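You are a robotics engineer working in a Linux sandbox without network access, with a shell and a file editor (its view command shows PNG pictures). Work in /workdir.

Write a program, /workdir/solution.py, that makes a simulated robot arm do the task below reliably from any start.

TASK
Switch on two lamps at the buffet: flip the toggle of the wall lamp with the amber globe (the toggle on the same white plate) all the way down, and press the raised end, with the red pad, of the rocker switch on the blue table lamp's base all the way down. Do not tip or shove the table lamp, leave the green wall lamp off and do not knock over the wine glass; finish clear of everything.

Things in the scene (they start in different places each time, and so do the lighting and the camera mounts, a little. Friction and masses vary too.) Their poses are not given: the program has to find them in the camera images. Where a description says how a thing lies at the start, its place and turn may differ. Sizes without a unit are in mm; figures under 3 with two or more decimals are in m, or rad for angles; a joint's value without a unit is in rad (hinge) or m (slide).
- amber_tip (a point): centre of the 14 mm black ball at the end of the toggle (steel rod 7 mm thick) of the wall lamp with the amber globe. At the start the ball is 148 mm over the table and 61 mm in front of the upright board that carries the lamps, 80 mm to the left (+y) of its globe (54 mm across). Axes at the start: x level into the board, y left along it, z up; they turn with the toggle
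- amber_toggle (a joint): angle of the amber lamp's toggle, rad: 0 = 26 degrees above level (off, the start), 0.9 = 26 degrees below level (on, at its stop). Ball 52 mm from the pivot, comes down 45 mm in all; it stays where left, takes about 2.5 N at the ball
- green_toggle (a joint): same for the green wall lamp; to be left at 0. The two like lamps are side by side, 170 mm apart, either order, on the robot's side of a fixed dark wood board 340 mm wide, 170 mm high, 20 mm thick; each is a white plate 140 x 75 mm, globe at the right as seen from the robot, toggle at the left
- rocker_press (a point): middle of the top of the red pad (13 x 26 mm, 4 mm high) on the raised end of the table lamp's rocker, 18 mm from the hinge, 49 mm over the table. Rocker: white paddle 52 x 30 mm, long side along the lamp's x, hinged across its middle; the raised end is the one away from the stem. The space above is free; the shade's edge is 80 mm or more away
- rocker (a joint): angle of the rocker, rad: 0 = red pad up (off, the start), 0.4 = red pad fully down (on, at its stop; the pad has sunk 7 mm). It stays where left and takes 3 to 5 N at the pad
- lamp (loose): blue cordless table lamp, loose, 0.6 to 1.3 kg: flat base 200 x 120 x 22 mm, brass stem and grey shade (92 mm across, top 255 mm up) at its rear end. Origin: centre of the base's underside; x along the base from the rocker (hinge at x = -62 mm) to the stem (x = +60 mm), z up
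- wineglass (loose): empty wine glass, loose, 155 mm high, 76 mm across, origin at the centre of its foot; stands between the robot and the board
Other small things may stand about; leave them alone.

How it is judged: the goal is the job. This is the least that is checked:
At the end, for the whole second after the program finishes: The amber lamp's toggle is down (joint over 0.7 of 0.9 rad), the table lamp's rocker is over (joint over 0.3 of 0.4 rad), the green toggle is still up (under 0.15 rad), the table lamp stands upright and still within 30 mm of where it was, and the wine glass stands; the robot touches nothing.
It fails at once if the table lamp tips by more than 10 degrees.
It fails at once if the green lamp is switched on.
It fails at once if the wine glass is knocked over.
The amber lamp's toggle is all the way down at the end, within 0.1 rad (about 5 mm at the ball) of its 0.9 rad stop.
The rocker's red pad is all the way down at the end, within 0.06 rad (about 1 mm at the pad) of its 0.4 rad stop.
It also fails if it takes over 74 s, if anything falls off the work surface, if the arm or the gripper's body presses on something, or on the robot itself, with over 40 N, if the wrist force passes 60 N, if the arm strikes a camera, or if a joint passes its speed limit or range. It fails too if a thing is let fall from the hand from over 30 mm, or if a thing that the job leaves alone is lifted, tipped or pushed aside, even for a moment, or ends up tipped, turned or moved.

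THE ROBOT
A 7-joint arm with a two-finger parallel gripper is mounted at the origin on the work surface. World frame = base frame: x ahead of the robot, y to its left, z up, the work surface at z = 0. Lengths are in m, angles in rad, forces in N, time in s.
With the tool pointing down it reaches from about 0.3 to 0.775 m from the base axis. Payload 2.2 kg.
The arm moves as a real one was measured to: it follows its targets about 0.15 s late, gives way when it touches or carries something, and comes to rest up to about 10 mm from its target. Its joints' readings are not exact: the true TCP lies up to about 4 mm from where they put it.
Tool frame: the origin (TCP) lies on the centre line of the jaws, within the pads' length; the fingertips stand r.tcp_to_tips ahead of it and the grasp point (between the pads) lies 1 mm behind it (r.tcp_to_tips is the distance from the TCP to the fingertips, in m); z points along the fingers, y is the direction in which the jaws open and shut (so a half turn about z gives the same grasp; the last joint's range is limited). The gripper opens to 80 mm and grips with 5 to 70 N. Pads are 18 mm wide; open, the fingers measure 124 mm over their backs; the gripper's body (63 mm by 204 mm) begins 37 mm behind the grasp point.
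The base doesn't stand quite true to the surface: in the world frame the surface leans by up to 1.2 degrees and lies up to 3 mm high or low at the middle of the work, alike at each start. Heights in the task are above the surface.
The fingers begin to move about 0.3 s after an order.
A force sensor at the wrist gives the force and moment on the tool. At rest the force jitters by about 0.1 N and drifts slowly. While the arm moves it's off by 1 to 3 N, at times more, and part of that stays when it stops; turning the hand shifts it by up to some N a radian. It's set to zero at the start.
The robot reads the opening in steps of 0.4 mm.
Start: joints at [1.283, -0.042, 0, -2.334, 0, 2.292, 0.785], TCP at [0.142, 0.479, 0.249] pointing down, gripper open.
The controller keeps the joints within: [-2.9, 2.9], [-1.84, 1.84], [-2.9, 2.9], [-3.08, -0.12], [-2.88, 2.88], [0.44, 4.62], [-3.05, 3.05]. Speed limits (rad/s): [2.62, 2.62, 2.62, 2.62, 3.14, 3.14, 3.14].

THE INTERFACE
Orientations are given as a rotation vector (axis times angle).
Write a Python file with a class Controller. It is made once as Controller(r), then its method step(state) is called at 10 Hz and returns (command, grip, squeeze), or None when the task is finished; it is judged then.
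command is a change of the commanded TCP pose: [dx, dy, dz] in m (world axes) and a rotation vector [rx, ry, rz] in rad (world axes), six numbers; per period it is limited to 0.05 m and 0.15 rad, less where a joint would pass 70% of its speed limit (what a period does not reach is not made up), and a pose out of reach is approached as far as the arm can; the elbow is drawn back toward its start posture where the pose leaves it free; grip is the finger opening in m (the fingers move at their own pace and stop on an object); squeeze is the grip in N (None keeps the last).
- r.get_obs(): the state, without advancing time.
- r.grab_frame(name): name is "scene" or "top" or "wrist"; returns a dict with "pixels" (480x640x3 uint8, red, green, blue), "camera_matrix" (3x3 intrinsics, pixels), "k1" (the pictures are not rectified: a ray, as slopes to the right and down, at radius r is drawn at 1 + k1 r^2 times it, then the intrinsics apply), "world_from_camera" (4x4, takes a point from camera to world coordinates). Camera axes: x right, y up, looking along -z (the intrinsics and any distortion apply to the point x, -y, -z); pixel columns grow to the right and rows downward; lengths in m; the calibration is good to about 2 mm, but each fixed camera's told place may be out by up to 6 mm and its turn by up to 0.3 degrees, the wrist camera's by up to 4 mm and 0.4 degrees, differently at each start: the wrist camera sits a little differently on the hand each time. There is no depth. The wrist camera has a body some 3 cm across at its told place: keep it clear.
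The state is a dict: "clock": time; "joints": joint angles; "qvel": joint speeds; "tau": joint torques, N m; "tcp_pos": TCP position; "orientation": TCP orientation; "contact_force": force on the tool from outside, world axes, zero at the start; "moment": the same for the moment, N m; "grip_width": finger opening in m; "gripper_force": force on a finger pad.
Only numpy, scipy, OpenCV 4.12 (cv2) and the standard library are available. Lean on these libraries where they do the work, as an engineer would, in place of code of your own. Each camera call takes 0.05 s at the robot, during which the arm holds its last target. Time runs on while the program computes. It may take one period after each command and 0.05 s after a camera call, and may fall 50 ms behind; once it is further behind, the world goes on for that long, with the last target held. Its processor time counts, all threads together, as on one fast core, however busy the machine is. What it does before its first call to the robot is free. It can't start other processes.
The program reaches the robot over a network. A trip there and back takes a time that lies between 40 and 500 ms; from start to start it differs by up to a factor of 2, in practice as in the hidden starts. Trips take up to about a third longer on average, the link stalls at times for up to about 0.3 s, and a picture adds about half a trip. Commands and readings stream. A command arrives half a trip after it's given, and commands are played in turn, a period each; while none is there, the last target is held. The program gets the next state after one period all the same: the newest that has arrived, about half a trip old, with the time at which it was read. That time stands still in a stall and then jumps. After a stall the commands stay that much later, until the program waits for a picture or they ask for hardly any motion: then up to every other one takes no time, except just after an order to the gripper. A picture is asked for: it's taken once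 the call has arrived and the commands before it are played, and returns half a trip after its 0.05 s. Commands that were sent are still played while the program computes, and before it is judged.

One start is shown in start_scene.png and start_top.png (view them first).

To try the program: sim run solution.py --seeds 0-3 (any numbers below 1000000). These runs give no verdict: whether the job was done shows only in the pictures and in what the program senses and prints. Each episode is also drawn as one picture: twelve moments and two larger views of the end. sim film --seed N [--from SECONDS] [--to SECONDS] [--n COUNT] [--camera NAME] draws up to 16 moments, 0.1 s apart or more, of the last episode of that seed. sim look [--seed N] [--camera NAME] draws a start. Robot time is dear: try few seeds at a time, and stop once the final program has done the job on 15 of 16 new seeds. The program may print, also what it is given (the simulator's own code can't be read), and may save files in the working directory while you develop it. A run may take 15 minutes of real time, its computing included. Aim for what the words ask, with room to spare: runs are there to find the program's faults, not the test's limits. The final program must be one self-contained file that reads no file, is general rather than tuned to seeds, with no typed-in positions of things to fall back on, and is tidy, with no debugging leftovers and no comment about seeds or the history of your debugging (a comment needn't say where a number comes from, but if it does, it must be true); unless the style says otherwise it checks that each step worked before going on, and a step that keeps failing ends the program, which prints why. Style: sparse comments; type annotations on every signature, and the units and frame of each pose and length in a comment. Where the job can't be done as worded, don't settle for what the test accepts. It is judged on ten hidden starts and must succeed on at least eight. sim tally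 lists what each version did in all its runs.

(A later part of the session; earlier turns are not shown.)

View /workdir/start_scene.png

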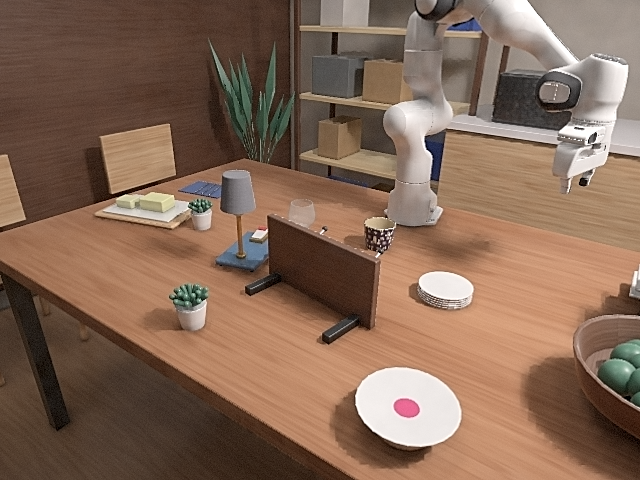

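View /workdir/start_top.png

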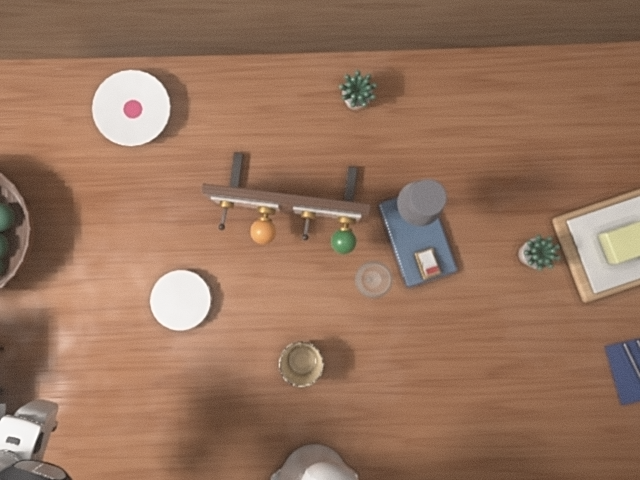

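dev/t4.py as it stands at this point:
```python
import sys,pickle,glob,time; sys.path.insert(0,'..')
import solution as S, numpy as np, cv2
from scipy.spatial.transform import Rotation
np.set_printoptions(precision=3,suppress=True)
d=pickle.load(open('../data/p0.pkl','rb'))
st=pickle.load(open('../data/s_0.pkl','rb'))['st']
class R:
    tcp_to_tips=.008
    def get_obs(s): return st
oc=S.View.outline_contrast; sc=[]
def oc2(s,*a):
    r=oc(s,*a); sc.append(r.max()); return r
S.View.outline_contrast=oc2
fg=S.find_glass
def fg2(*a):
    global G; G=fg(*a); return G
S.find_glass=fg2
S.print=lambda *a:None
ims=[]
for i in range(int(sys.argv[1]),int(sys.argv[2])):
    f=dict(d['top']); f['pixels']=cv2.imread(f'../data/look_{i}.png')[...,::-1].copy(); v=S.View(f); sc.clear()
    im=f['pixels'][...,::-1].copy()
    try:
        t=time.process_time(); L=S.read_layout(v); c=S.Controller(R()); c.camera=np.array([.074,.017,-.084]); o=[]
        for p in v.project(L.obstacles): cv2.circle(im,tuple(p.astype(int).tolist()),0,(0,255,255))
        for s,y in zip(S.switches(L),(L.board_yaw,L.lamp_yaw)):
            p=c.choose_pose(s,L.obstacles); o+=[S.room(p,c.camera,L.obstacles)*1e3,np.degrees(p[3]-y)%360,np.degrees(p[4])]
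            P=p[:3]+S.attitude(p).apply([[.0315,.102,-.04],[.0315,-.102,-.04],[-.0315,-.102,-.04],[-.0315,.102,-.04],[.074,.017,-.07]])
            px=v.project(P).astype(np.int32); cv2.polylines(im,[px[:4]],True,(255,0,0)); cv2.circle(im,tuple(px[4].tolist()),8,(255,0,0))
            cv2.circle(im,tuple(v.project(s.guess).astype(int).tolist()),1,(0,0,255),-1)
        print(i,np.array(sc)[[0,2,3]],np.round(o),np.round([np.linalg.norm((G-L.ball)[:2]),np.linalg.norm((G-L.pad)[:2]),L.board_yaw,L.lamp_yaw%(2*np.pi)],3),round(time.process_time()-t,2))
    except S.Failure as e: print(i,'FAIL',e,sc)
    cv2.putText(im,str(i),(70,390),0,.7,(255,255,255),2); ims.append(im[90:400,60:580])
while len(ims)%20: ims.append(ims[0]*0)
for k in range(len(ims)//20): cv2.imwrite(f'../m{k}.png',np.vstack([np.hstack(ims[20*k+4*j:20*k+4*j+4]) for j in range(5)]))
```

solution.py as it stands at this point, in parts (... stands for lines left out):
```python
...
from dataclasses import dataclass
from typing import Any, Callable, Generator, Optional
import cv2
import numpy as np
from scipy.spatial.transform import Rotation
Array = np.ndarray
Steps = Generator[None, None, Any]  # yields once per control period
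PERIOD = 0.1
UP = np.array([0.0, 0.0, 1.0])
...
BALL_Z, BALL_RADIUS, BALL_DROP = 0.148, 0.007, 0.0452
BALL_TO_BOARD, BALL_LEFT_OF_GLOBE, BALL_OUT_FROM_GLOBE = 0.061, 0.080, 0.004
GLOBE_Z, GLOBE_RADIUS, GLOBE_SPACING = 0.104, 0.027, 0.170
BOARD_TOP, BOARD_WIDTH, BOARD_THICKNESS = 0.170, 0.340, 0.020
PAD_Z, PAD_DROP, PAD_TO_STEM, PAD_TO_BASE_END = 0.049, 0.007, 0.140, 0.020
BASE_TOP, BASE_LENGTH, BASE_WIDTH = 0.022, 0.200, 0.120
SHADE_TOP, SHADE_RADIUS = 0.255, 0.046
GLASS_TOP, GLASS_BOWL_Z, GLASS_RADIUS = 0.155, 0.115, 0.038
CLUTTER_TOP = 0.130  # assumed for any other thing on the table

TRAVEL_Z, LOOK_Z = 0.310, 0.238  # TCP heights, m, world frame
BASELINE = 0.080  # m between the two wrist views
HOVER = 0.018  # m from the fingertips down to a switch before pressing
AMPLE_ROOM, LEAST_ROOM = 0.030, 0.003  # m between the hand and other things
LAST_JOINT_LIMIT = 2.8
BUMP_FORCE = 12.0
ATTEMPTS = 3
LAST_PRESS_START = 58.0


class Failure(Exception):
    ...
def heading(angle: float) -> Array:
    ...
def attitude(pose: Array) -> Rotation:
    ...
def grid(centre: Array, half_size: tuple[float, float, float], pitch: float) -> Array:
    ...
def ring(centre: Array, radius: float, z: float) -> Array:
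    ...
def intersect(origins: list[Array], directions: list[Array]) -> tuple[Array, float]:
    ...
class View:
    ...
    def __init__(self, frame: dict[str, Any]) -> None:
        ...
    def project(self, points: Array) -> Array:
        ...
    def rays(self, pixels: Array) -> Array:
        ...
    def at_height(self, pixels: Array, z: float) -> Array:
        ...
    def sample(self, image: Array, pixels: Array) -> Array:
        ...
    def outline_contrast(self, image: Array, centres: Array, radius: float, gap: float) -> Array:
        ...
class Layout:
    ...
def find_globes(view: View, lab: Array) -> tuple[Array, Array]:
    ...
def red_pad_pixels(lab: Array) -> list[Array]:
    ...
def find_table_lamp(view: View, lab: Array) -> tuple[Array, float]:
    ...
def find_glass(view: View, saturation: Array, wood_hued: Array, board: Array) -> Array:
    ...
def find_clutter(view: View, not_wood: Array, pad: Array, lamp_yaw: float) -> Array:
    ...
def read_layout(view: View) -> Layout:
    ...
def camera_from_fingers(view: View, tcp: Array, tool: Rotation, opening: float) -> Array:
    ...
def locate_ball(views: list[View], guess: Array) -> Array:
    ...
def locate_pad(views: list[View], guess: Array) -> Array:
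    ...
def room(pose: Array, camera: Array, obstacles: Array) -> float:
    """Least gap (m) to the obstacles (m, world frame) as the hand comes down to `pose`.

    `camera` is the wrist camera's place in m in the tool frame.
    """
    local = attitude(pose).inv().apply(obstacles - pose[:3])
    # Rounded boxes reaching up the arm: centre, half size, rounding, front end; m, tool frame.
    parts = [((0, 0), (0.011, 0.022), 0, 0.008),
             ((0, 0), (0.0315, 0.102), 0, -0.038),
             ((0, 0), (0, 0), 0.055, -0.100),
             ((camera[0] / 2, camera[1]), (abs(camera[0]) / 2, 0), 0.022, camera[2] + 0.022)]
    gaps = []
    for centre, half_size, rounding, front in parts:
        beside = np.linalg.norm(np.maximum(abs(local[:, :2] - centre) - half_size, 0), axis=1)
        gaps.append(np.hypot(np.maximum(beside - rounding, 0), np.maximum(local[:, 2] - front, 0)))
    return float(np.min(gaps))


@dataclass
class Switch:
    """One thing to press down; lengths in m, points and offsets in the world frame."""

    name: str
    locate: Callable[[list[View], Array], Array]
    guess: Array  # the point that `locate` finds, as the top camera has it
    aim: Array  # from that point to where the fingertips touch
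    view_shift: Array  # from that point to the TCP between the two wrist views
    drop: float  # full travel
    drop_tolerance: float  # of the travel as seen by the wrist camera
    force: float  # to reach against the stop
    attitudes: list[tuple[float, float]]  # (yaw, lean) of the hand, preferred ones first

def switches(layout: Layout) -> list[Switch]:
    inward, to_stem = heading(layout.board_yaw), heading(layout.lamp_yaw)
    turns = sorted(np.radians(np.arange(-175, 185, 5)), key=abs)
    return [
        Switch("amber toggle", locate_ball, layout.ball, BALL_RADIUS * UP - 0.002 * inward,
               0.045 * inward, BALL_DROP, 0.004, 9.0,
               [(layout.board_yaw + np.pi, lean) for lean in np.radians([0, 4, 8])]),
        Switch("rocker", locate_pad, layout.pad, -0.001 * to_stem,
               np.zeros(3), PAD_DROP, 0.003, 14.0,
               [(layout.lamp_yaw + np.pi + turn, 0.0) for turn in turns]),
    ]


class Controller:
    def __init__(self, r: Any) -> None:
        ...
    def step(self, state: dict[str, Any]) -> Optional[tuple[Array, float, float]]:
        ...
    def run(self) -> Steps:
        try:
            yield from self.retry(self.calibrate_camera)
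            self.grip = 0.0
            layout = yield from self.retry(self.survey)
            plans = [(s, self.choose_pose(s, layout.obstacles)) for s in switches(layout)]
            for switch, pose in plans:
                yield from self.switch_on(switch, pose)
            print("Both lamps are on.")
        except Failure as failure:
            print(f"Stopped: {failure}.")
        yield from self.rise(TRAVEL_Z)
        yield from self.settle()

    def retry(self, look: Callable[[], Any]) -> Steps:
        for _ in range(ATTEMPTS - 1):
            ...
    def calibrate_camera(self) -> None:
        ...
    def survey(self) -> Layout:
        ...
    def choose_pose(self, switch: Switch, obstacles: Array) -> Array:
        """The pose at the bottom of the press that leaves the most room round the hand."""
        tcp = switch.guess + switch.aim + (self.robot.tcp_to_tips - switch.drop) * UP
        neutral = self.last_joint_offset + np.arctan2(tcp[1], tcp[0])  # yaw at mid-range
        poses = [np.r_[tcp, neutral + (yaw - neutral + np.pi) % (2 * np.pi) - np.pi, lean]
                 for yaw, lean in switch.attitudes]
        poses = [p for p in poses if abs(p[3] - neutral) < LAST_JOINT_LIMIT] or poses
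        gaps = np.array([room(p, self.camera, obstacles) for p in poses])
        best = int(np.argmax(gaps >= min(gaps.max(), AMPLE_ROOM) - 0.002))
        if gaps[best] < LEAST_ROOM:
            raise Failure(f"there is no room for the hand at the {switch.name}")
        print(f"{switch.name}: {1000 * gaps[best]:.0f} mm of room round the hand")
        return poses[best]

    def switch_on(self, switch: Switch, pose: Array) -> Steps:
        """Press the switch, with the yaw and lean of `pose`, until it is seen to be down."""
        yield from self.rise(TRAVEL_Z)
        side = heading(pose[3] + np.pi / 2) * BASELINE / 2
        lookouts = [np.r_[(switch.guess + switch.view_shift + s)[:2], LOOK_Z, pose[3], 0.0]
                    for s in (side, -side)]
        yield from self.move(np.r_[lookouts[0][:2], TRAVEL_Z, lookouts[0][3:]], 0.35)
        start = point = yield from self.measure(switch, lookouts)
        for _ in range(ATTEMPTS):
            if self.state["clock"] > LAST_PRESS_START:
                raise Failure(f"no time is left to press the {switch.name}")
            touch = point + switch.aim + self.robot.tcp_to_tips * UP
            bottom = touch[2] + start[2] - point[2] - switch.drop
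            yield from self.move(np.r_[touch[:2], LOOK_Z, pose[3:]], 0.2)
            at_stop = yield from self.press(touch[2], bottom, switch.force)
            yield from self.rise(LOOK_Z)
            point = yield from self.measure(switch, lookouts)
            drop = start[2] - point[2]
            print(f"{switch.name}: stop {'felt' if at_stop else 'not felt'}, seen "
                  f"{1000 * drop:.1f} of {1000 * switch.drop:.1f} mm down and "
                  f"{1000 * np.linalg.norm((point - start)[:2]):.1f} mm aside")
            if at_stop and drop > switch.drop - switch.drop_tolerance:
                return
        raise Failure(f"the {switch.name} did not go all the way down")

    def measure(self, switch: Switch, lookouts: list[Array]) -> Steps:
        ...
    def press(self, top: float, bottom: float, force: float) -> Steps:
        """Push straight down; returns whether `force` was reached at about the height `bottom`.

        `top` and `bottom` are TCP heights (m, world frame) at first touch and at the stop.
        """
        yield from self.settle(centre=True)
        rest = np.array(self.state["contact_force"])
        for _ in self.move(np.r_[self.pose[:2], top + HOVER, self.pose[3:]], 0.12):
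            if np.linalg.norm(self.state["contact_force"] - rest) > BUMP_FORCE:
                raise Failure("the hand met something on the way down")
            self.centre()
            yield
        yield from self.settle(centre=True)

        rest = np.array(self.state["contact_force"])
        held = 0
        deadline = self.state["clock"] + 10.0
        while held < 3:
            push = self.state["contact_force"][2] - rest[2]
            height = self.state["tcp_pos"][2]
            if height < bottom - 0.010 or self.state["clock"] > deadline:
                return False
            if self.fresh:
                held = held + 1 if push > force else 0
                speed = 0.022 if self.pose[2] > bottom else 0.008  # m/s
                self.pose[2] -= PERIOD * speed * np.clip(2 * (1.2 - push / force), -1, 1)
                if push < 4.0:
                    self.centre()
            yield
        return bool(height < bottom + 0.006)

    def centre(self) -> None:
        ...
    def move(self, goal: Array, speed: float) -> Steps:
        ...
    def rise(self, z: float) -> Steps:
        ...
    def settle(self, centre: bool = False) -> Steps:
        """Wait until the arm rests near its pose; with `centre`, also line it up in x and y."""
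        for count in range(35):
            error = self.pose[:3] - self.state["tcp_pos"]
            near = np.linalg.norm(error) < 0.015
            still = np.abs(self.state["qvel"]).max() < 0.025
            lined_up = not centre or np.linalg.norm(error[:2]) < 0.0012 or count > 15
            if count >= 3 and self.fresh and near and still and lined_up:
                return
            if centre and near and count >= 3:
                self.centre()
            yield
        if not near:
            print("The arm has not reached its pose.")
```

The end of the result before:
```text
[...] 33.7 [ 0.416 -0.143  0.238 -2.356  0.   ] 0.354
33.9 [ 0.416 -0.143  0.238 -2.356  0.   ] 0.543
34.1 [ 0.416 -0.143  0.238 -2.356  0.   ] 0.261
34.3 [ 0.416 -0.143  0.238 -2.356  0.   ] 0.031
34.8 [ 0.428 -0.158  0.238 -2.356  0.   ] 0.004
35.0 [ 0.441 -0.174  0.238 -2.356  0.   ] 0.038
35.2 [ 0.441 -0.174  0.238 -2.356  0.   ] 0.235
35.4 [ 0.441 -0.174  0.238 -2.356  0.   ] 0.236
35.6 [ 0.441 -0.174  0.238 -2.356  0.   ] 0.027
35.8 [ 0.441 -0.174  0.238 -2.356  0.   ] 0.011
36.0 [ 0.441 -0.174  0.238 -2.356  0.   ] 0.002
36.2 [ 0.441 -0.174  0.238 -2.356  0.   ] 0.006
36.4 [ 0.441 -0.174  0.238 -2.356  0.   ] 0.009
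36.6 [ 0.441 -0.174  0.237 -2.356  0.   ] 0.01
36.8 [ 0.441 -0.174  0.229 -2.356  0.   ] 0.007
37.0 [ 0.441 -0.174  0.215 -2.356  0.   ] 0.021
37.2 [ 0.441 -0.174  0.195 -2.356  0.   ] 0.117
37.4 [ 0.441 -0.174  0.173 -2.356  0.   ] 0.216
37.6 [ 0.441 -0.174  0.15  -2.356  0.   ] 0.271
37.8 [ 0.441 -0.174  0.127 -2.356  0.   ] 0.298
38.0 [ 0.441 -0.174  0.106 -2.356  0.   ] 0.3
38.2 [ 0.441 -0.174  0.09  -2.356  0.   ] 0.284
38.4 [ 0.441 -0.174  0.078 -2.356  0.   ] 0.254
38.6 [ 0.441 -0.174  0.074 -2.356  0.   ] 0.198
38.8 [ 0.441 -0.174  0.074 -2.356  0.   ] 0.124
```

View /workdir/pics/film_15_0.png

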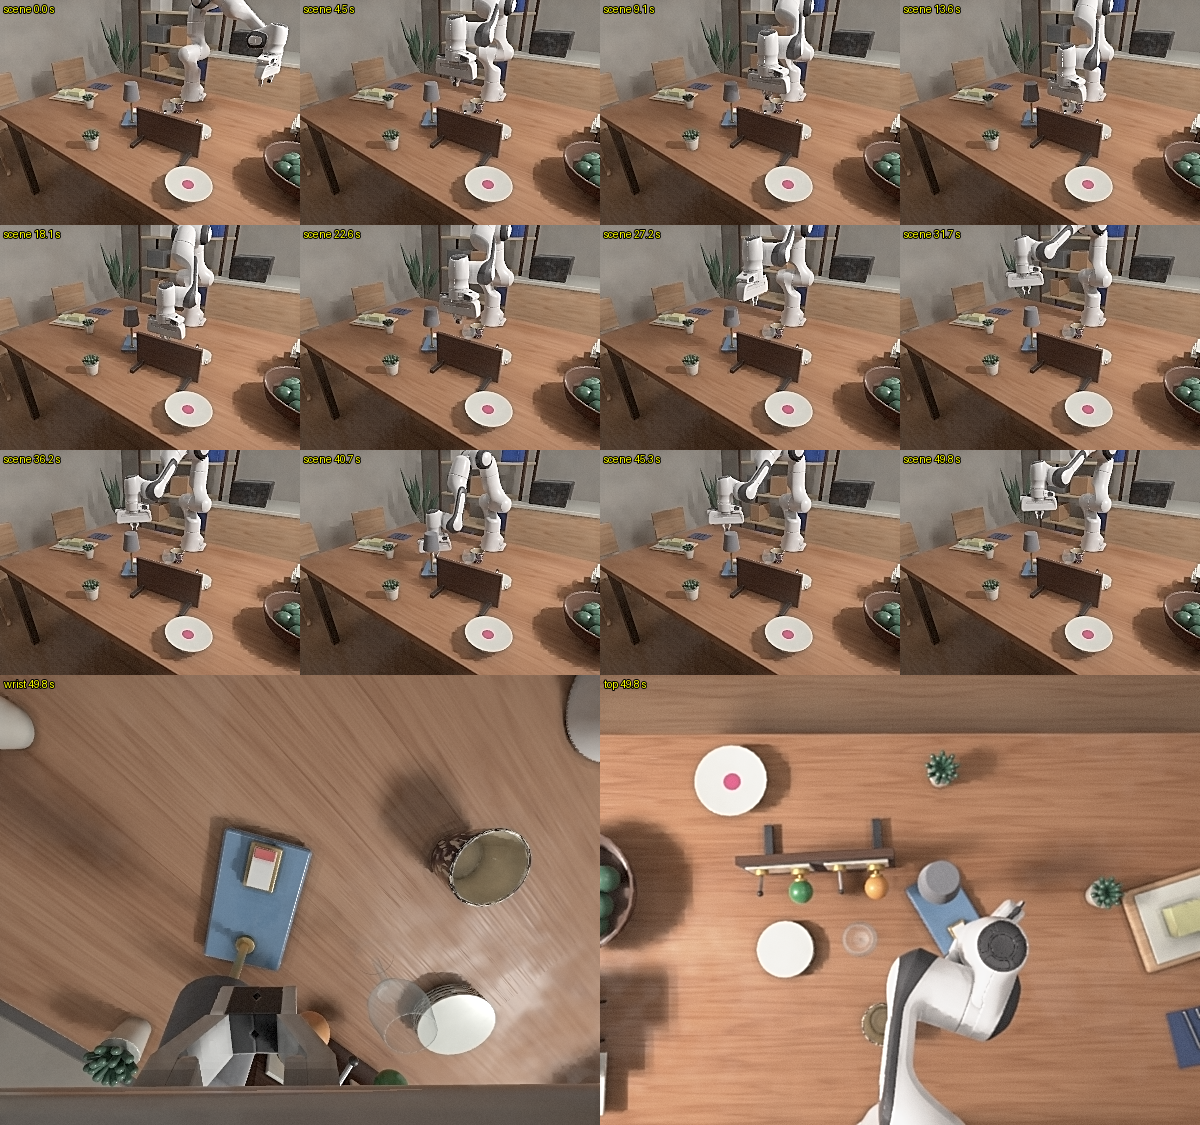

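```bash
cd /workdir; python3 - <<'E'
s=open('solution.py').read()
def rep(a,b):
    global s
    assert s.count(a)==1,a
    s=s.replace(a,b)
rep('''    attitudes: list[tuple[float, float]]  # (yaw, lean) of the hand, preferred ones first
''','''    yaw: float  # preferred yaw of the hand
    turns: Array  # departures from it that may be used to gain room
    leans: Array  # likewise
''')
rep('''    turns = sorted(np.radians(np.arange(-175, 185, 5)), key=abs)
''','')
rep('''               0.045 * inward, BALL_DROP, 0.004, 9.0,
               [(layout.board_yaw + np.pi, lean) for lean in np.radians([0, 4, 8])]),
        Switch("rocker", locate_pad, layout.pad, -0.001 * to_stem,
               np.zeros(3), PAD_DROP, 0.003, 14.0,
               [(layout.lamp_yaw + np.pi + turn, 0.0) for turn in turns]),
''','''               view_shift=0.045 * inward, drop=BALL_DROP, drop_tolerance=0.004, force=9.0,
               yaw=layout.board_yaw + np.pi, turns=np.zeros(1), leans=np.radians([0, 4, 8])),
        Switch("rocker", locate_pad, layout.pad, 0.003 * UP,
               view_shift=np.zeros(3), drop=PAD_DROP, drop_tolerance=0.003, force=15.0,
               yaw=layout.lamp_yaw + np.pi, turns=np.radians(np.arange(-175, 185, 5)),
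               leans=np.zeros(1)),
''')
rep('''    inward, to_stem = heading(layout.board_yaw), heading(layout.lamp_yaw)
''','''    inward = heading(layout.board_yaw)
''')
rep('''            plans = [(s, self.choose_pose(s, layout.obstacles)) for s in switches(layout)]
            for switch, pose in plans:
                yield from self.switch_on(switch, pose)
''','''            for switch in switches(layout):
                yield from self.switch_on(switch, self.choose_pose(switch, layout.obstacles))
''')
a=s.index('        poses = [np.r_[tcp, neutral'); b=s.index('        gaps = np.array([room(')
s=s[:a]+'''        options = []
        for turn in switch.turns:
            yaw = neutral + (switch.yaw + turn - neutral + np.pi) % (2 * np.pi) - np.pi
            if abs(yaw - neutral) < LAST_JOINT_LIMIT:
                cost = abs(turn) + 0.3 * abs(yaw - self.pose[3])
                options += [(cost, lean, yaw) for lean in switch.leans]
        if not options:
            raise Failure(f"the wrist cannot turn to face the {switch.name}")
        poses = [np.r_[tcp, yaw, lean] for _, lean, yaw in sorted(options)]
'''+s[b:]
rep('LAST_JOINT_LIMIT = 2.8','LAST_JOINT_LIMIT = 2.85')
rep('''        yield from self.move(np.r_[lookouts[0][:2], TRAVEL_Z, lookouts[0][3:]], 0.35)
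''','''        yield from self.move(np.r_[pose[:2], TRAVEL_Z, pose[3], 0.0], 0.3)
''')
rep('''            push = self.state["contact_force"][2] - rest[2]
            height''','''            load = self.state["contact_force"] - rest
            push = load[2]
            height''')
rep('''                if push < 4.0:
                    self.centre()
''','''                if push < 0.4 * force and (push < 2.0 or height > bottom + 0.012):
                    self.centre()
                else:  # give way sideways, so as not to drag or shove
                    self.trim[:2] += np.clip(0.00012 * load[:2], -0.0006, 0.0006)
''')
rep('return bool(height < bottom + 0.006)','return bool(height < bottom + 0.0045)')
rep('''        yield from self.rise(TRAVEL_Z)
        yield from self.settle()

''','''        yield from self.rise(TRAVEL_Z)
        for _ in range(8):
            yield

''')
rep('''        if not near:
            print("The arm has not reached its pose.")
''','''            if count == 20 and self.fresh and still and not near:
                self.sent[:3] += np.clip(-error, -0.04, 0.04)  # resend what a speed limit cut off
        if not near:
            raise Failure("the arm does not reach its pose")
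''')
rep("        for count in range(35):","        for count in range(40):")
open('solution.py','w').write(s)
E
python3 -c "
import pickle,numpy as np
log,fr,marks,ce=pickle.load(open('data/r_b306.pkl','rb'))
q=np.array([abs(l[0]['qvel']) for l in log]); print(q.max(0),[log[i][0]['clock'] for i in q.argmax(0)])"
cd dev; sed -i 's/p=c.choose_pose(s,L.obstacles); o+=/p=c.choose_pose(s,L.obstacles); c.pose=p; o+=/; s/np.degrees(p\[4\])\]/np.degrees(p[4]),np.degrees(p[3])]/' t4.py; python3 t4.py 0 40 | cut -c1-130
```

```bash
cd /workdir; for s in $(seq 41 160); do p=$(sim look --seed $s --camera top | cut -d' ' -f2); cp $p data/look_$s.png; done; cd dev; python3 t4.py 41 161
```

```text
[0.41368298 0.51530875 0.45264111 0.5429635  0.31475229 0.47181185
 1.8031557 ] [3.7, 3.6, 2.9, 33.9, 3.7, 32.1333, 3.1]
0 [23.975  8.866  0.148] [  25.  180.    0.  172.   30.  220.    0. -123.] [ 0.324  0.133 -0.133  0.303] 0.25
1 [21.401 10.675  0.142] [ 25. 180.   0. 198.  39. 180.   0. 175.] [0.323 0.26  0.32  6.199] 0.14
2 [24.15   6.915  0.127] [ 17. 180.   8. 170.  39. 180.   0. 179.] [ 0.156  0.303 -0.179  6.26 ] 0.11
3 [27.27  10.255  0.131] [ 25. 180.   0. 183.  39. 180.   0. 171.] [0.216 0.308 0.054 6.131] 0.12
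4 [26.433  8.653  0.125] [ 25. 180.   0. 182.  39. 160.   0. 178.] [0.162 0.281 0.03  0.315] 0.12
5 [21.89  13.251  0.133] [  25.  180.    0.  174.   31.  215.    0. -126.] [ 0.345  0.125 -0.107  0.338] 0.12
6 [23.444  7.021  0.203] [  25.  180.    0.  195.   29.  200.    0. -150.] [0.319 0.394 0.258 0.167] 0.13
7 [21.331  9.778  0.154] [ 25. 180.   0. 180.  39. 175.   0. 176.] [0.211 0.222 0.006 0.021] 0.12
8 [25.911 10.081  0.124] [ 25. 180.   0. 178.  31. 145.   0. 137.] [ 0.119  0.444 -0.03   6.148] 0.11
9 [24.624 14.577  0.135] [ 25. 180.   0. 196.  39. 165.   0. 158.] [0.165 0.401 0.276 6.158] 0.11
10 [22.291  8.376  0.156] [ 22. 180.   8. 172.  39. 160.   0. 167.] [ 0.095  0.383 -0.133  0.121] 0.11
11 [26.405  7.382  0.105] [ 25. 180.   0. 156.  39. 180.   0. 160.] [ 0.122  0.463 -0.418  5.934] 0.09
12 [21.406  9.472  0.221] [ 23. 180.   0. 193.  39. 170.   0. 177.] [0.163 0.323 0.229 0.124] 0.11
13 [22.531  9.757  0.122] [ 25. 180.   0. 171.  28. 140.   0. 156.] [ 0.24   0.504 -0.156  0.286] 0.11
14 [24.27  14.108  0.126] [ 25. 180.   0. 203.  28. 160.   0. 161.] [0.258 0.39  0.407 0.013] 0.12
15 [21.203 13.275  0.116] [ 25. 180.   0. 177.  39. 180.   0. 141.] [ 0.237  0.188 -0.054  5.594] 0.1
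16 [25.035 11.107  0.119] [ 25. 180.   0. 164.  39. 170.   0. 174.] [ 0.113  0.368 -0.276  0.073] 0.11
17 [25.412 12.334  0.163] [ 15. 180.   8. 163.  39. 160.   0. 174.] [ 0.086  0.335 -0.297  0.236] 0.11
18 [22.922 11.221  0.163] [ 25. 180.   0. 179.  39. 155.   0. 182.] [ 0.321  0.247 -0.018  0.465] 0.11
19 [18.427  7.057  0.125] [ 25. 180.   0. 182.  39. 175.   0. 188.] [0.177 0.29  0.036 0.221] 0.1
20 [26.107 10.817  0.131] [ 25. 180.   0. 181.  39. 180.   0. 152.] [0.136 0.301 0.012 5.793] 0.1
21 [20.849  7.988  0.109] [ 25. 180.   0. 188.  39. 160.   0. 182.] [0.4   0.243 0.135 0.376] 0.1
22 [30.942  9.974  0.188] [ 25. 180.   0. 179.  39. 170.   0. 178.] [ 0.204  0.295 -0.012  0.131] 0.1
23 [28.149 12.031  0.15 ] [ 25. 180.   0. 172.  39. 180.   0. 151.] [ 0.194  0.386 -0.139  5.773] 0.1
24 [22.9    8.517  0.131] [ 25. 180.   0. 184.  39. 160.   0. 167.] [0.272 0.226 0.067 0.116] 0.1
25 [21.226 11.945  0.133] [ 23. 180.   0. 183.  39. 180.   0. 142.] [0.156 0.393 0.061 5.622] 0.11
26 [22.875  9.568  0.099] [ 25. 180.   0. 175.  39. 180.   0. 163.] [ 0.194  0.273 -0.079  5.982] 0.12
27 [22.036  8.282  0.166] [ 25. 180.   0. 189.  32. 180.   0. 175.] [0.214 0.244 0.151 6.198] 0.12
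28 [25.955  7.294  0.133] [ 25. 180.   0. 187.  39. 175.   0. 183.] [0.32  0.352 0.115 0.147] 0.12
29 [24.756  8.064  0.109] [  25.  180.    0.  181.   30.  220.    0. -137.] [0.168 0.45  0.024 0.059] 0.12
30 [22.351 12.008  0.086] [ 25. 180.   0. 186.  39. 180.   0. 163.] [0.173 0.375 0.102 5.984] 0.12
31 [28.232 11.366  0.156] [ 25. 180.   0. 172.  28. 140.   0. 139.] [ 0.158  0.376 -0.139  6.258] 0.11
32 [27.591  9.735  0.124] [ 25. 180.   0. 179.  39. 165.   0. 178.] [ 0.195  0.185 -0.018  0.231] 0.11
33 [30.359  9.543  0.129] [ 25. 180.   0. 185.  39. 175.   0. 169.] [0.359 0.294 0.094 6.179] 0.12
34 [21.617  5.666  0.114] [ 25. 180.   0. 183.  39. 180.   0. 179.] [0.347 0.284 0.054 6.265] 0.12
35 [20.143 11.649  0.102] [ 25. 180.   0. 197.  16. 175.   0. 142.] [0.321 0.111 0.303 5.703] 0.11
36 [20.196 12.535  0.176] [ 25. 180.   0. 198.  39. 180.   0. 162.] [0.247 0.214 0.309 5.969] 0.12
37 [29.676  8.429  0.181] [ 25. 180.   0. 191.  39. 160.   0. 178.] [0.352 0.193 0.189 0.314] 0.11
38 [18.876  9.487  0.229] [ 21. 180.   8. 193.  39. 180.   0. 184.] [0.088 0.234 0.219 0.061] 0.11
39 [25.278 10.044  0.12 ] [ 18. 180.   8. 193.  39. 180.   0. 174.] [0.096 0.38  0.232 6.184] 0.11
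```

```text
41 [20.531 11.404  0.084] [ 22. 180.   0. 188.  39. 165.   0. 179.] [0.107 0.416 0.148 0.245] 0.23
42 [20.153 10.072  0.209] [ 25. 180.   0. 194.  39. 180.   0. 155.] [0.347 0.268 0.239 5.838] 0.09
43 [24.483 10.523  0.114] [ 25. 180.   0. 176.  30. 170.   0. 156.] [ 0.212  0.239 -0.065  6.037] 0.08
44 [26.101 11.529  0.118] [ 25. 180.   0. 192.  37. 155.   0. 176.] [0.218 0.401 0.213 0.366] 0.08
45 FAIL the table lamp is not in sight [np.float32(29.146969), np.float32(17.282839), np.float32(8.773782)]
46 [22.508  8.563  0.145] [ 25. 180.   0. 178.  30. 165.   0. 161.] [ 0.178  0.335 -0.041  6.211] 0.08
47 [28.882  8.214  0.126] [  25.  180.    0.  192.   23.  220.    0. -131.] [0.363 0.41  0.215 0.161] 0.09
48 [27.615  7.207  0.107] [ 23. 180.   4. 172.  39. 175.   0. 164.] [ 0.148  0.505 -0.143  6.083] 0.09
49 [20.271  7.309  0.12 ] [ 25. 180.   0. 185.  37. 145.   0. 176.] [0.475 0.213 0.084 0.549] 0.08
50 [26.795  8.453  0.14 ] [ 25. 180.   0. 196.  28. 155.   0. 131.] [0.479 0.227 0.275 5.863] 0.11
51 [30.722  9.894  0.165] [  25.  180.    0.  163.   34.  215.    0. -132.] [ 0.355  0.137 -0.301  0.232] 0.08
52 [29.149  8.747  0.128] [ 25. 180.   0. 170.  39. 155.   0. 170.] [ 0.113  0.449 -0.176  0.269] 0.08
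53 [26.572  8.658  0.114] [ 25. 180.   0. 172.  34. 175.   0. 165.] [ 0.186  0.411 -0.135  6.112] 0.09
54 [21.255 10.032  0.144] [ 25. 180.   0. 200.  22. 135.   0. 132.] [0.208 0.371 0.352 6.239] 0.09
55 [24.822 13.956  0.138] [ 25. 180.   0. 174.  39. 180.   0. 148.] [ 0.213  0.272 -0.097  5.733] 0.09
56 [26.659 11.14   0.133] [ 25. 180.   0. 191.  39. 170.   0. 183.] [0.309 0.239 0.195 0.219] 0.09
57 [26.292 10.916  0.126] [ 25. 180.   0. 168.  36. 165.   0. 173.] [ 0.113  0.373 -0.213  0.133] 0.08
58 [20.994 13.163  0.101] [ 25. 180.   0. 172.  39. 180.   0. 163.] [ 0.158  0.366 -0.139  5.986] 0.09
59 [24.895  8.022  0.166] [ 25. 180.   0. 176.  39. 175.   0. 167.] [ 0.386  0.226 -0.065  6.152] 0.08
60 [20.442 12.884  0.134] [  25.  180.    0.  207.   39.  200.    0. -144.] [0.273 0.262 0.477 0.273] 0.09
61 [29.944  9.086  0.139] [ 25. 180.   0. 191.  18.  45.   0.  19.] [0.402 0.129 0.192 5.831] 0.08
62 [30.695  8.8    0.131] [ 25. 180.   0. 177.  39. 175.   0. 175.] [ 0.107  0.342 -0.061  6.28 ] 0.09
63 [22.326  7.097  0.16 ] [ 25. 180.   0. 178.  39. 180.   0. 168.] [ 0.324  0.241 -0.029  6.068] 0.08
64 [21.892 10.269  0.215] [ 25. 180.   0. 196.  39. 150.   0. 178.] [0.348 0.265 0.277 0.492] 0.08
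65 [23.682  9.888  0.215] [ 25. 180.   0. 172.  39. 180.   0. 143.] [ 0.347  0.23  -0.135  5.638] 0.08
66 [28.712 11.268  0.166] [ 25. 180.   0. 188.  39. 180.   0. 175.] [0.21  0.352 0.144 6.197] 0.08
67 [29.039 11.936  0.155] [ 25. 180.   0. 177.  39. 160.   0. 164.] [ 0.234  0.282 -0.048  0.074] 0.08
68 [20.639  8.486  0.1  ] [ 25. 180.   0. 191.  39. 180.   0. 169.] [0.187 0.281 0.188 6.092] 0.09
69 [16.333  8.436  0.241] [ 25. 180.   0. 186.  39. 180.   0. 168.] [0.119 0.248 0.103 6.079] 0.09
70 [25.916 11.554  0.122] [ 25. 180.   0. 177.  39. 180.   0. 184.] [ 0.309  0.204 -0.054  0.064] 0.09
71 [16.219  8.246  0.11 ] [ 25. 180.   0. 189.  39. 155.   0. 174.] [0.199 0.273 0.156 0.335] 0.09
72 [18.899  8.13   0.141] [ 25. 180.   0. 188.  39. 180.   0. 162.] [0.344 0.212 0.148 5.962] 0.09
73 [28.932 10.511  0.1  ] [ 25. 180.   0. 197.  39. 180.   0. 144.] [0.178 0.44  0.295 5.656] 0.08
74 [25.968 15.686  0.118] [ 25. 180.   0. 200.  39. 180.   0. 187.] [0.181 0.261 0.346 0.119] 0.09
75 [26.691  8.614  0.146] [  25.  180.    0.  199.   30.  220.    0. -125.] [0.139 0.394 0.339 0.265] 0.09
76 [26.901 14.218  0.144] [ 23. 180.   4. 174.  39. 180.   0. 151.] [ 0.094  0.317 -0.101  5.777] 0.08
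77 [27.448  8.923  0.172] [  25.  180.    0.  177.   30.  190.    0. -141.] [ 0.187  0.289 -0.054  0.514] 0.08
78 [23.68  12.306  0.097] [ 25. 180.   0. 199.  39. 160.   0. 171.] [0.197 0.388 0.333 0.2  ] 0.11
79 [25.012  7.851  0.086] [  25.  180.    0.  162.   35.  180.    0. -146.] [ 0.182  0.522 -0.322  0.598] 0.11
80 [27.875 10.102  0.131] [ 25. 180.   0. 170.  39. 175.   0. 177.] [ 0.2    0.358 -0.168  0.043] 0.08
81 [19.798 12.023  0.085] [ 25. 180.   0. 182.  39. 175.   0. 168.] [0.162 0.476 0.042 6.168] 0.08
82 [26.247 14.004  0.153] [ 25. 180.   0. 177.  30. 320.   0. -72.] [ 0.178  0.141 -0.06   5.719] 0.08
83 [23.387 10.513  0.111] [ 25. 180.   0. 176.  39. 180.   0. 160.] [ 0.116  0.435 -0.073  5.941] 0.09
84 [27.284 12.939  0.1  ] [ 25. 180.   0. 200.  39. 180.   0. 177.] [0.122 0.318 0.348 6.235] 0.09
85 [24.567  8.328  0.151] [ 23. 180.   0. 173.  34. 145.   0. 161.] [ 0.143  0.27  -0.121  0.28 ] 0.08
86 [22.93   8.866  0.135] [ 25. 180.   0. 176.  39. 155.   0. 173.] [ 0.115  0.302 -0.067  0.311] 0.08
87 [28.232  8.509  0.168] [ 25. 180.   0. 177.  39. 175.   0. 177.] [ 0.192  0.258 -0.061  0.033] 0.08
88 [27.452  7.573  0.167] [ 25. 180.   0. 178.  39. 170.   0. 174.] [ 0.222  0.324 -0.036  0.07 ] 0.09
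89 [26.698  9.412  0.119] [ 25. 180.   0. 179.  39. 175.   0. 176.] [ 0.293  0.383 -0.018  0.012] 0.1
90 [20.026  7.687  0.183] [ 25. 180.   0. 187.  39. 180.   0. 164.] [0.241 0.311 0.115 6.009] 0.1
91 [21.535 12.61   0.124] [ 25. 180.   0. 186.  39. 180.   0. 173.] [0.192 0.299 0.109 6.162] 0.09
92 [26.753 10.313  0.121] [ 25. 180.   0. 163.  39. 180.   0. 164.] [ 0.167  0.375 -0.291  6.005] 0.09
93 [21.502  7.745  0.148] [ 25. 180.   0. 176.  29. 160.   0. 166.] [ 0.201  0.427 -0.072  0.108] 0.09
94 [27.993 13.859  0.105] [ 25. 180.   0. 161.  39. 180.   0. 172.] [ 0.196  0.322 -0.337  6.144] 0.09
95 [26.87   8.395  0.138] [ 15. 180.   8. 190.  39. 180.   0. 151.] [0.083 0.483 0.172 5.784] 0.08
96 [24.43  10.006  0.121] [ 25. 180.   0. 177.  39. 165.   0. 183.] [ 0.187  0.274 -0.048  0.321] 0.08
97 [26.09   8.441  0.205] [ 25. 180.   0. 199.  39. 180.   0. 159.] [0.263 0.22  0.325 5.91 ] 0.08
98 [24.645 14.263  0.136] [ 25. 180.   0. 188.  39. 180.   0. 148.] [0.367 0.339 0.138 5.719] 0.09
99 [26.808 11.563  0.13 ] [ 25. 180.   0. 179.  39. 180.   0. 176.] [ 0.201  0.318 -0.018  6.21 ] 0.09
100 [24.669  7.43   0.142] [ 25. 180.   0. 186.  39. 180.   0. 172.] [0.297 0.312 0.109 6.149] 0.08
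101 [28.319  8.917  0.094] [ 25. 180.   0. 182.  39. 165.   0. 181.] [0.188 0.396 0.041 0.272] 0.08
102 [24.958  7.524  0.106] [ 11. 180.   8. 176.  39. 150.   0. 167.] [ 0.077  0.511 -0.073  0.29 ] 0.08
103 [27.386 12.606  0.153] [ 25. 180.   0. 190.  39. 170.   0. 165.] [0.201 0.268 0.18  6.201] 0.09
104 [27.905 10.186  0.13 ] [ 25. 180.   0. 176.  39. 180.   0. 170.] [ 0.205  0.207 -0.078  6.109] 0.1
105 [19.253  9.612  0.123] [  25.  180.    0.  191.   30.  220.    0. -147.] [0.162 0.357 0.187 6.157] 0.11
106 [24.87  13.572  0.207] [  25.  180.    0.  188.   30.  220.    0. -136.] [0.186 0.151 0.139 0.068] 0.12
107 [31.939 11.576  0.255] [ 25. 180.   0. 173.  32. 150.   0. 173.] [ 0.186  0.221 -0.115  0.399] 0.1
108 [24.085 11.402  0.156] [ 25. 180.   0. 173.  31. 145.   0. 163.] [ 0.369  0.278 -0.124  0.308] 0.08
109 [28.356 13.605  0.12 ] [ 25. 180.   0. 176.  39. 160.   0. 165.] [ 0.216  0.417 -0.078  0.088] 0.08
110 [24.721 11.273  0.121] [ 17. 180.   8. 186.  39. 175.   0. 167.] [0.096 0.487 0.096 6.146] 0.08
111 [27.826  6.826  0.166] [ 25. 180.   0. 175.  30. 140.   0. 120.] [ 0.365  0.234 -0.084  5.926] 0.09
112 [27.866  8.33   0.145] [ 25. 180.   0. 170.  39. 180.   0. 178.] [ 0.209  0.259 -0.181  6.256] 0.09
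113 [21.274  7.513  0.099] [ 25. 180.   0. 192.  39. 180.   0. 147.] [0.149 0.464 0.201 5.715] 0.08
114 [23.635 13.08   0.148] [  19.  180.    8.  179.   30.  220.    0. -153.] [ 0.14   0.382 -0.018  6.06 ] 0.08
115 [26.35   8.328  0.128] [ 25. 180.   0. 176.  39. 175.   0. 173.] [ 0.27   0.245 -0.076  6.251] 0.08
116 [23.221 12.849  0.096] [ 18. 180.   8. 183.  39. 180.   0. 151.] [0.099 0.318 0.053 5.777] 0.08
117 [27.949 10.247  0.157] [ 25. 180.   0. 189.  39. 150.   0. 178.] [0.175 0.266 0.158 0.497] 0.08
118 [24.989  7.738  0.153] [  25.  180.    0.  186.   32.  205.    0. -152.] [0.38  0.346 0.096 0.059] 0.1
119 [30.44  10.554  0.143] [ 25. 180.   0. 172.  39. 180.   0. 164.] [ 0.165  0.271 -0.144  6.003] 0.1
120 [26.745 11.252  0.137] [ 25. 180.   0. 197.  39. 180.   0. 172.] [0.112 0.268 0.295 6.138] 0.13
121 [25.922  7.539  0.178] [ 25. 180.   0. 183.  39. 170.   0. 176.] [0.35  0.25  0.048 0.096] 0.11
122 [19.943  8.787  0.125] [ 25. 180.   0. 170.  39. 180.   0. 174.] [ 0.313  0.24  -0.169  6.18 ] 0.12
123 [26.186 13.324  0.14 ] [ 25. 180.   0. 175.  39. 170.   0. 177.] [ 0.119  0.287 -0.091  0.114] 0.15
124 [24.431 13.826  0.115] [ 25. 180.   0. 200.  39. 155.   0. 187.] [0.126 0.276 0.343 0.559] 0.16
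125 [20.578 11.335  0.133] [ 25. 180.   0. 193.  34. 180.   0. 180.] [0.19  0.349 0.223 6.276] 0.17
126 [29.356 10.094  0.137] [ 25. 180.   0. 198.  39. 175.   0. 163.] [0.178 0.403 0.314 6.076] 0.16
127 [16.648 11.716  0.156] [ 25. 180.   0. 196.  39. 170.   0. 185.] [0.185 0.196 0.287 0.261] 0.08
128 [29.027  8.573  0.155] [ 25. 180.   0. 166.  39. 180.   0. 155.] [ 0.295  0.253 -0.242  5.84 ] 0.08
129 [27.781  8.366  0.116] [ 25. 180.   0. 187.  39. 160.   0. 173.] [0.164 0.373 0.121 0.226] 0.08
130 [26.917  7.253  0.152] [ 16. 180.   8. 188.  39. 180.   0. 182.] [0.154 0.2   0.145 0.029] 0.08
131 [25.748  8.978  0.124] [ 25. 180.   0. 164.  39. 180.   0. 171.] [ 0.156  0.385 -0.282  6.118] 0.08
132 [25.77  11.321  0.103] [ 22. 180.   8. 194.  39. 175.   0. 167.] [0.113 0.418 0.244 6.151] 0.08
133 [23.24   8.347  0.102] [ 25. 180.   0. 182.  15. 135.   0. 131.] [0.164 0.535 0.042 6.217] 0.08
134 [26.124  9.399  0.131] [ 25. 180.   0. 180.  39. 170.   0. 171.] [0.233 0.211 0.006 0.021] 0.09
135 [17.358  9.596  0.085] [ 25. 180.   0. 182.  39. 180.   0. 151.] [0.224 0.4   0.036 5.775] 0.08
136 [30.47   8.93   0.115] [ 25. 180.   0. 174.  39. 160.   0. 171.] [ 0.218  0.379 -0.1    0.19 ] 0.08
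137 [24.612 12.875  0.106] [ 25. 180.   0. 178.  39. 180.   0. 164.] [ 0.14   0.475 -0.042  5.996] 0.08
138 [24.19   7.975  0.15 ] [ 25. 180.   0. 190.  39. 160.   0. 177.] [0.176 0.309 0.176 0.298] 0.08
139 [22.857  5.388  0.157] [ 25. 180.   0. 183.  39. 180.   0. 165.] [0.382 0.29  0.048 6.017] 0.08
140 [27.33  15.937  0.124] [ 25. 180.   0. 191.  30. 165.   0. 170.] [0.171 0.37  0.195 0.088] 0.1
141 [22.377 10.668  0.194] [ 25. 180.   0. 188.  35. 180.   0. 161.] [0.174 0.352 0.139 5.955] 0.09
142 [23.347 12.455  0.092] [ 25. 180.   0. 197.  39. 150.   0. 160.] [0.141 0.492 0.288 0.171] 0.08
143 [23.227 11.376  0.146] [ 25. 180.   0. 200.  39. 155.   0. 177.] [0.238 0.235 0.352 0.382] 0.09
144 [23.171 12.66   0.139] [  19.  180.    4.  185.   39.  205.    0. -144.] [0.163 0.298 0.089 0.194] 0.09
145 [27.413 12.167  0.103] [ 23. 180.   0. 167.  39. 180.   0. 146.] [ 0.094  0.252 -0.229  5.682] 0.07
146 [21.699  8.562  0.13 ] [ 23. 180.   0. 166.  39. 160.   0. 175.] [ 0.167  0.19  -0.236  0.255] 0.09
147 [26.137 13.339  0.141] [ 25. 180.   0. 185.  39. 180.   0. 157.] [0.209 0.259 0.091 5.884] 0.09
148 [20.313 14.956  0.166] [ 25. 180.   0. 192.  39. 175.   0. 175.] [0.221 0.216 0.201 6.277] 0.09
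149 [24.791 13.769  0.169] [ 25. 180.   0. 194.  39. 180.   0. 166.] [0.301 0.217 0.249 6.032] 0.09
150 [28.466  7.469  0.154] [ 25. 180.   0. 176.  39. 180.   0. 165.] [ 0.347  0.197 -0.077  6.024] 0.08
151 [24.582  9.271  0.103] [ 25. 180.   0. 173.  39. 180.   0. 154.] [ 0.123  0.35  -0.115  5.83 ] 0.08
152 [28.932  8.971  0.092] [ 25. 180.   0. 177.  39. 180.   0. 147.] [ 0.119  0.37  -0.054  5.709] 0.08
153 [21.996 13.977  0.152] [ 22. 180.   0. 189.  39. 165.   0. 168.] [0.153 0.26  0.158 0.057] 0.08
154 [29.74   9.192  0.123] [ 25. 180.   0. 169.  33. 180.   0. 174.] [ 0.108  0.306 -0.199  6.174] 0.09
155 [24.359 18.252  0.146] [ 25. 180.   0. 191.  39. 180.   0. 175.] [0.422 0.218 0.19  6.203] 0.09
156 [24.83 10.91  0.13] [ 25. 180.   0. 183.  39. 180.   0. 160.] [0.355 0.24  0.054 5.928] 0.08
157 [28.608 11.767  0.151] [ 25. 180.   0. 161.  39. 155.   0. 172.] [ 0.139  0.484 -0.337  0.297] 0.08
158 [22.737 11.136  0.091] [ 25. 180.   0. 186.  39. 175.   0. 178.] [0.246 0.322 0.107 0.057] 0.08
159 [27.794  9.272  0.181] [ 22. 180.   8. 170.  39. 180.   0. 151.] [ 0.099  0.37  -0.17   5.772] 0.08
160 [26.439 10.267  0.129] [ 25. 180.   0. 170.  39. 175.   0. 182.] [ 0.192  0.377 -0.168  0.116] 0.09
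```

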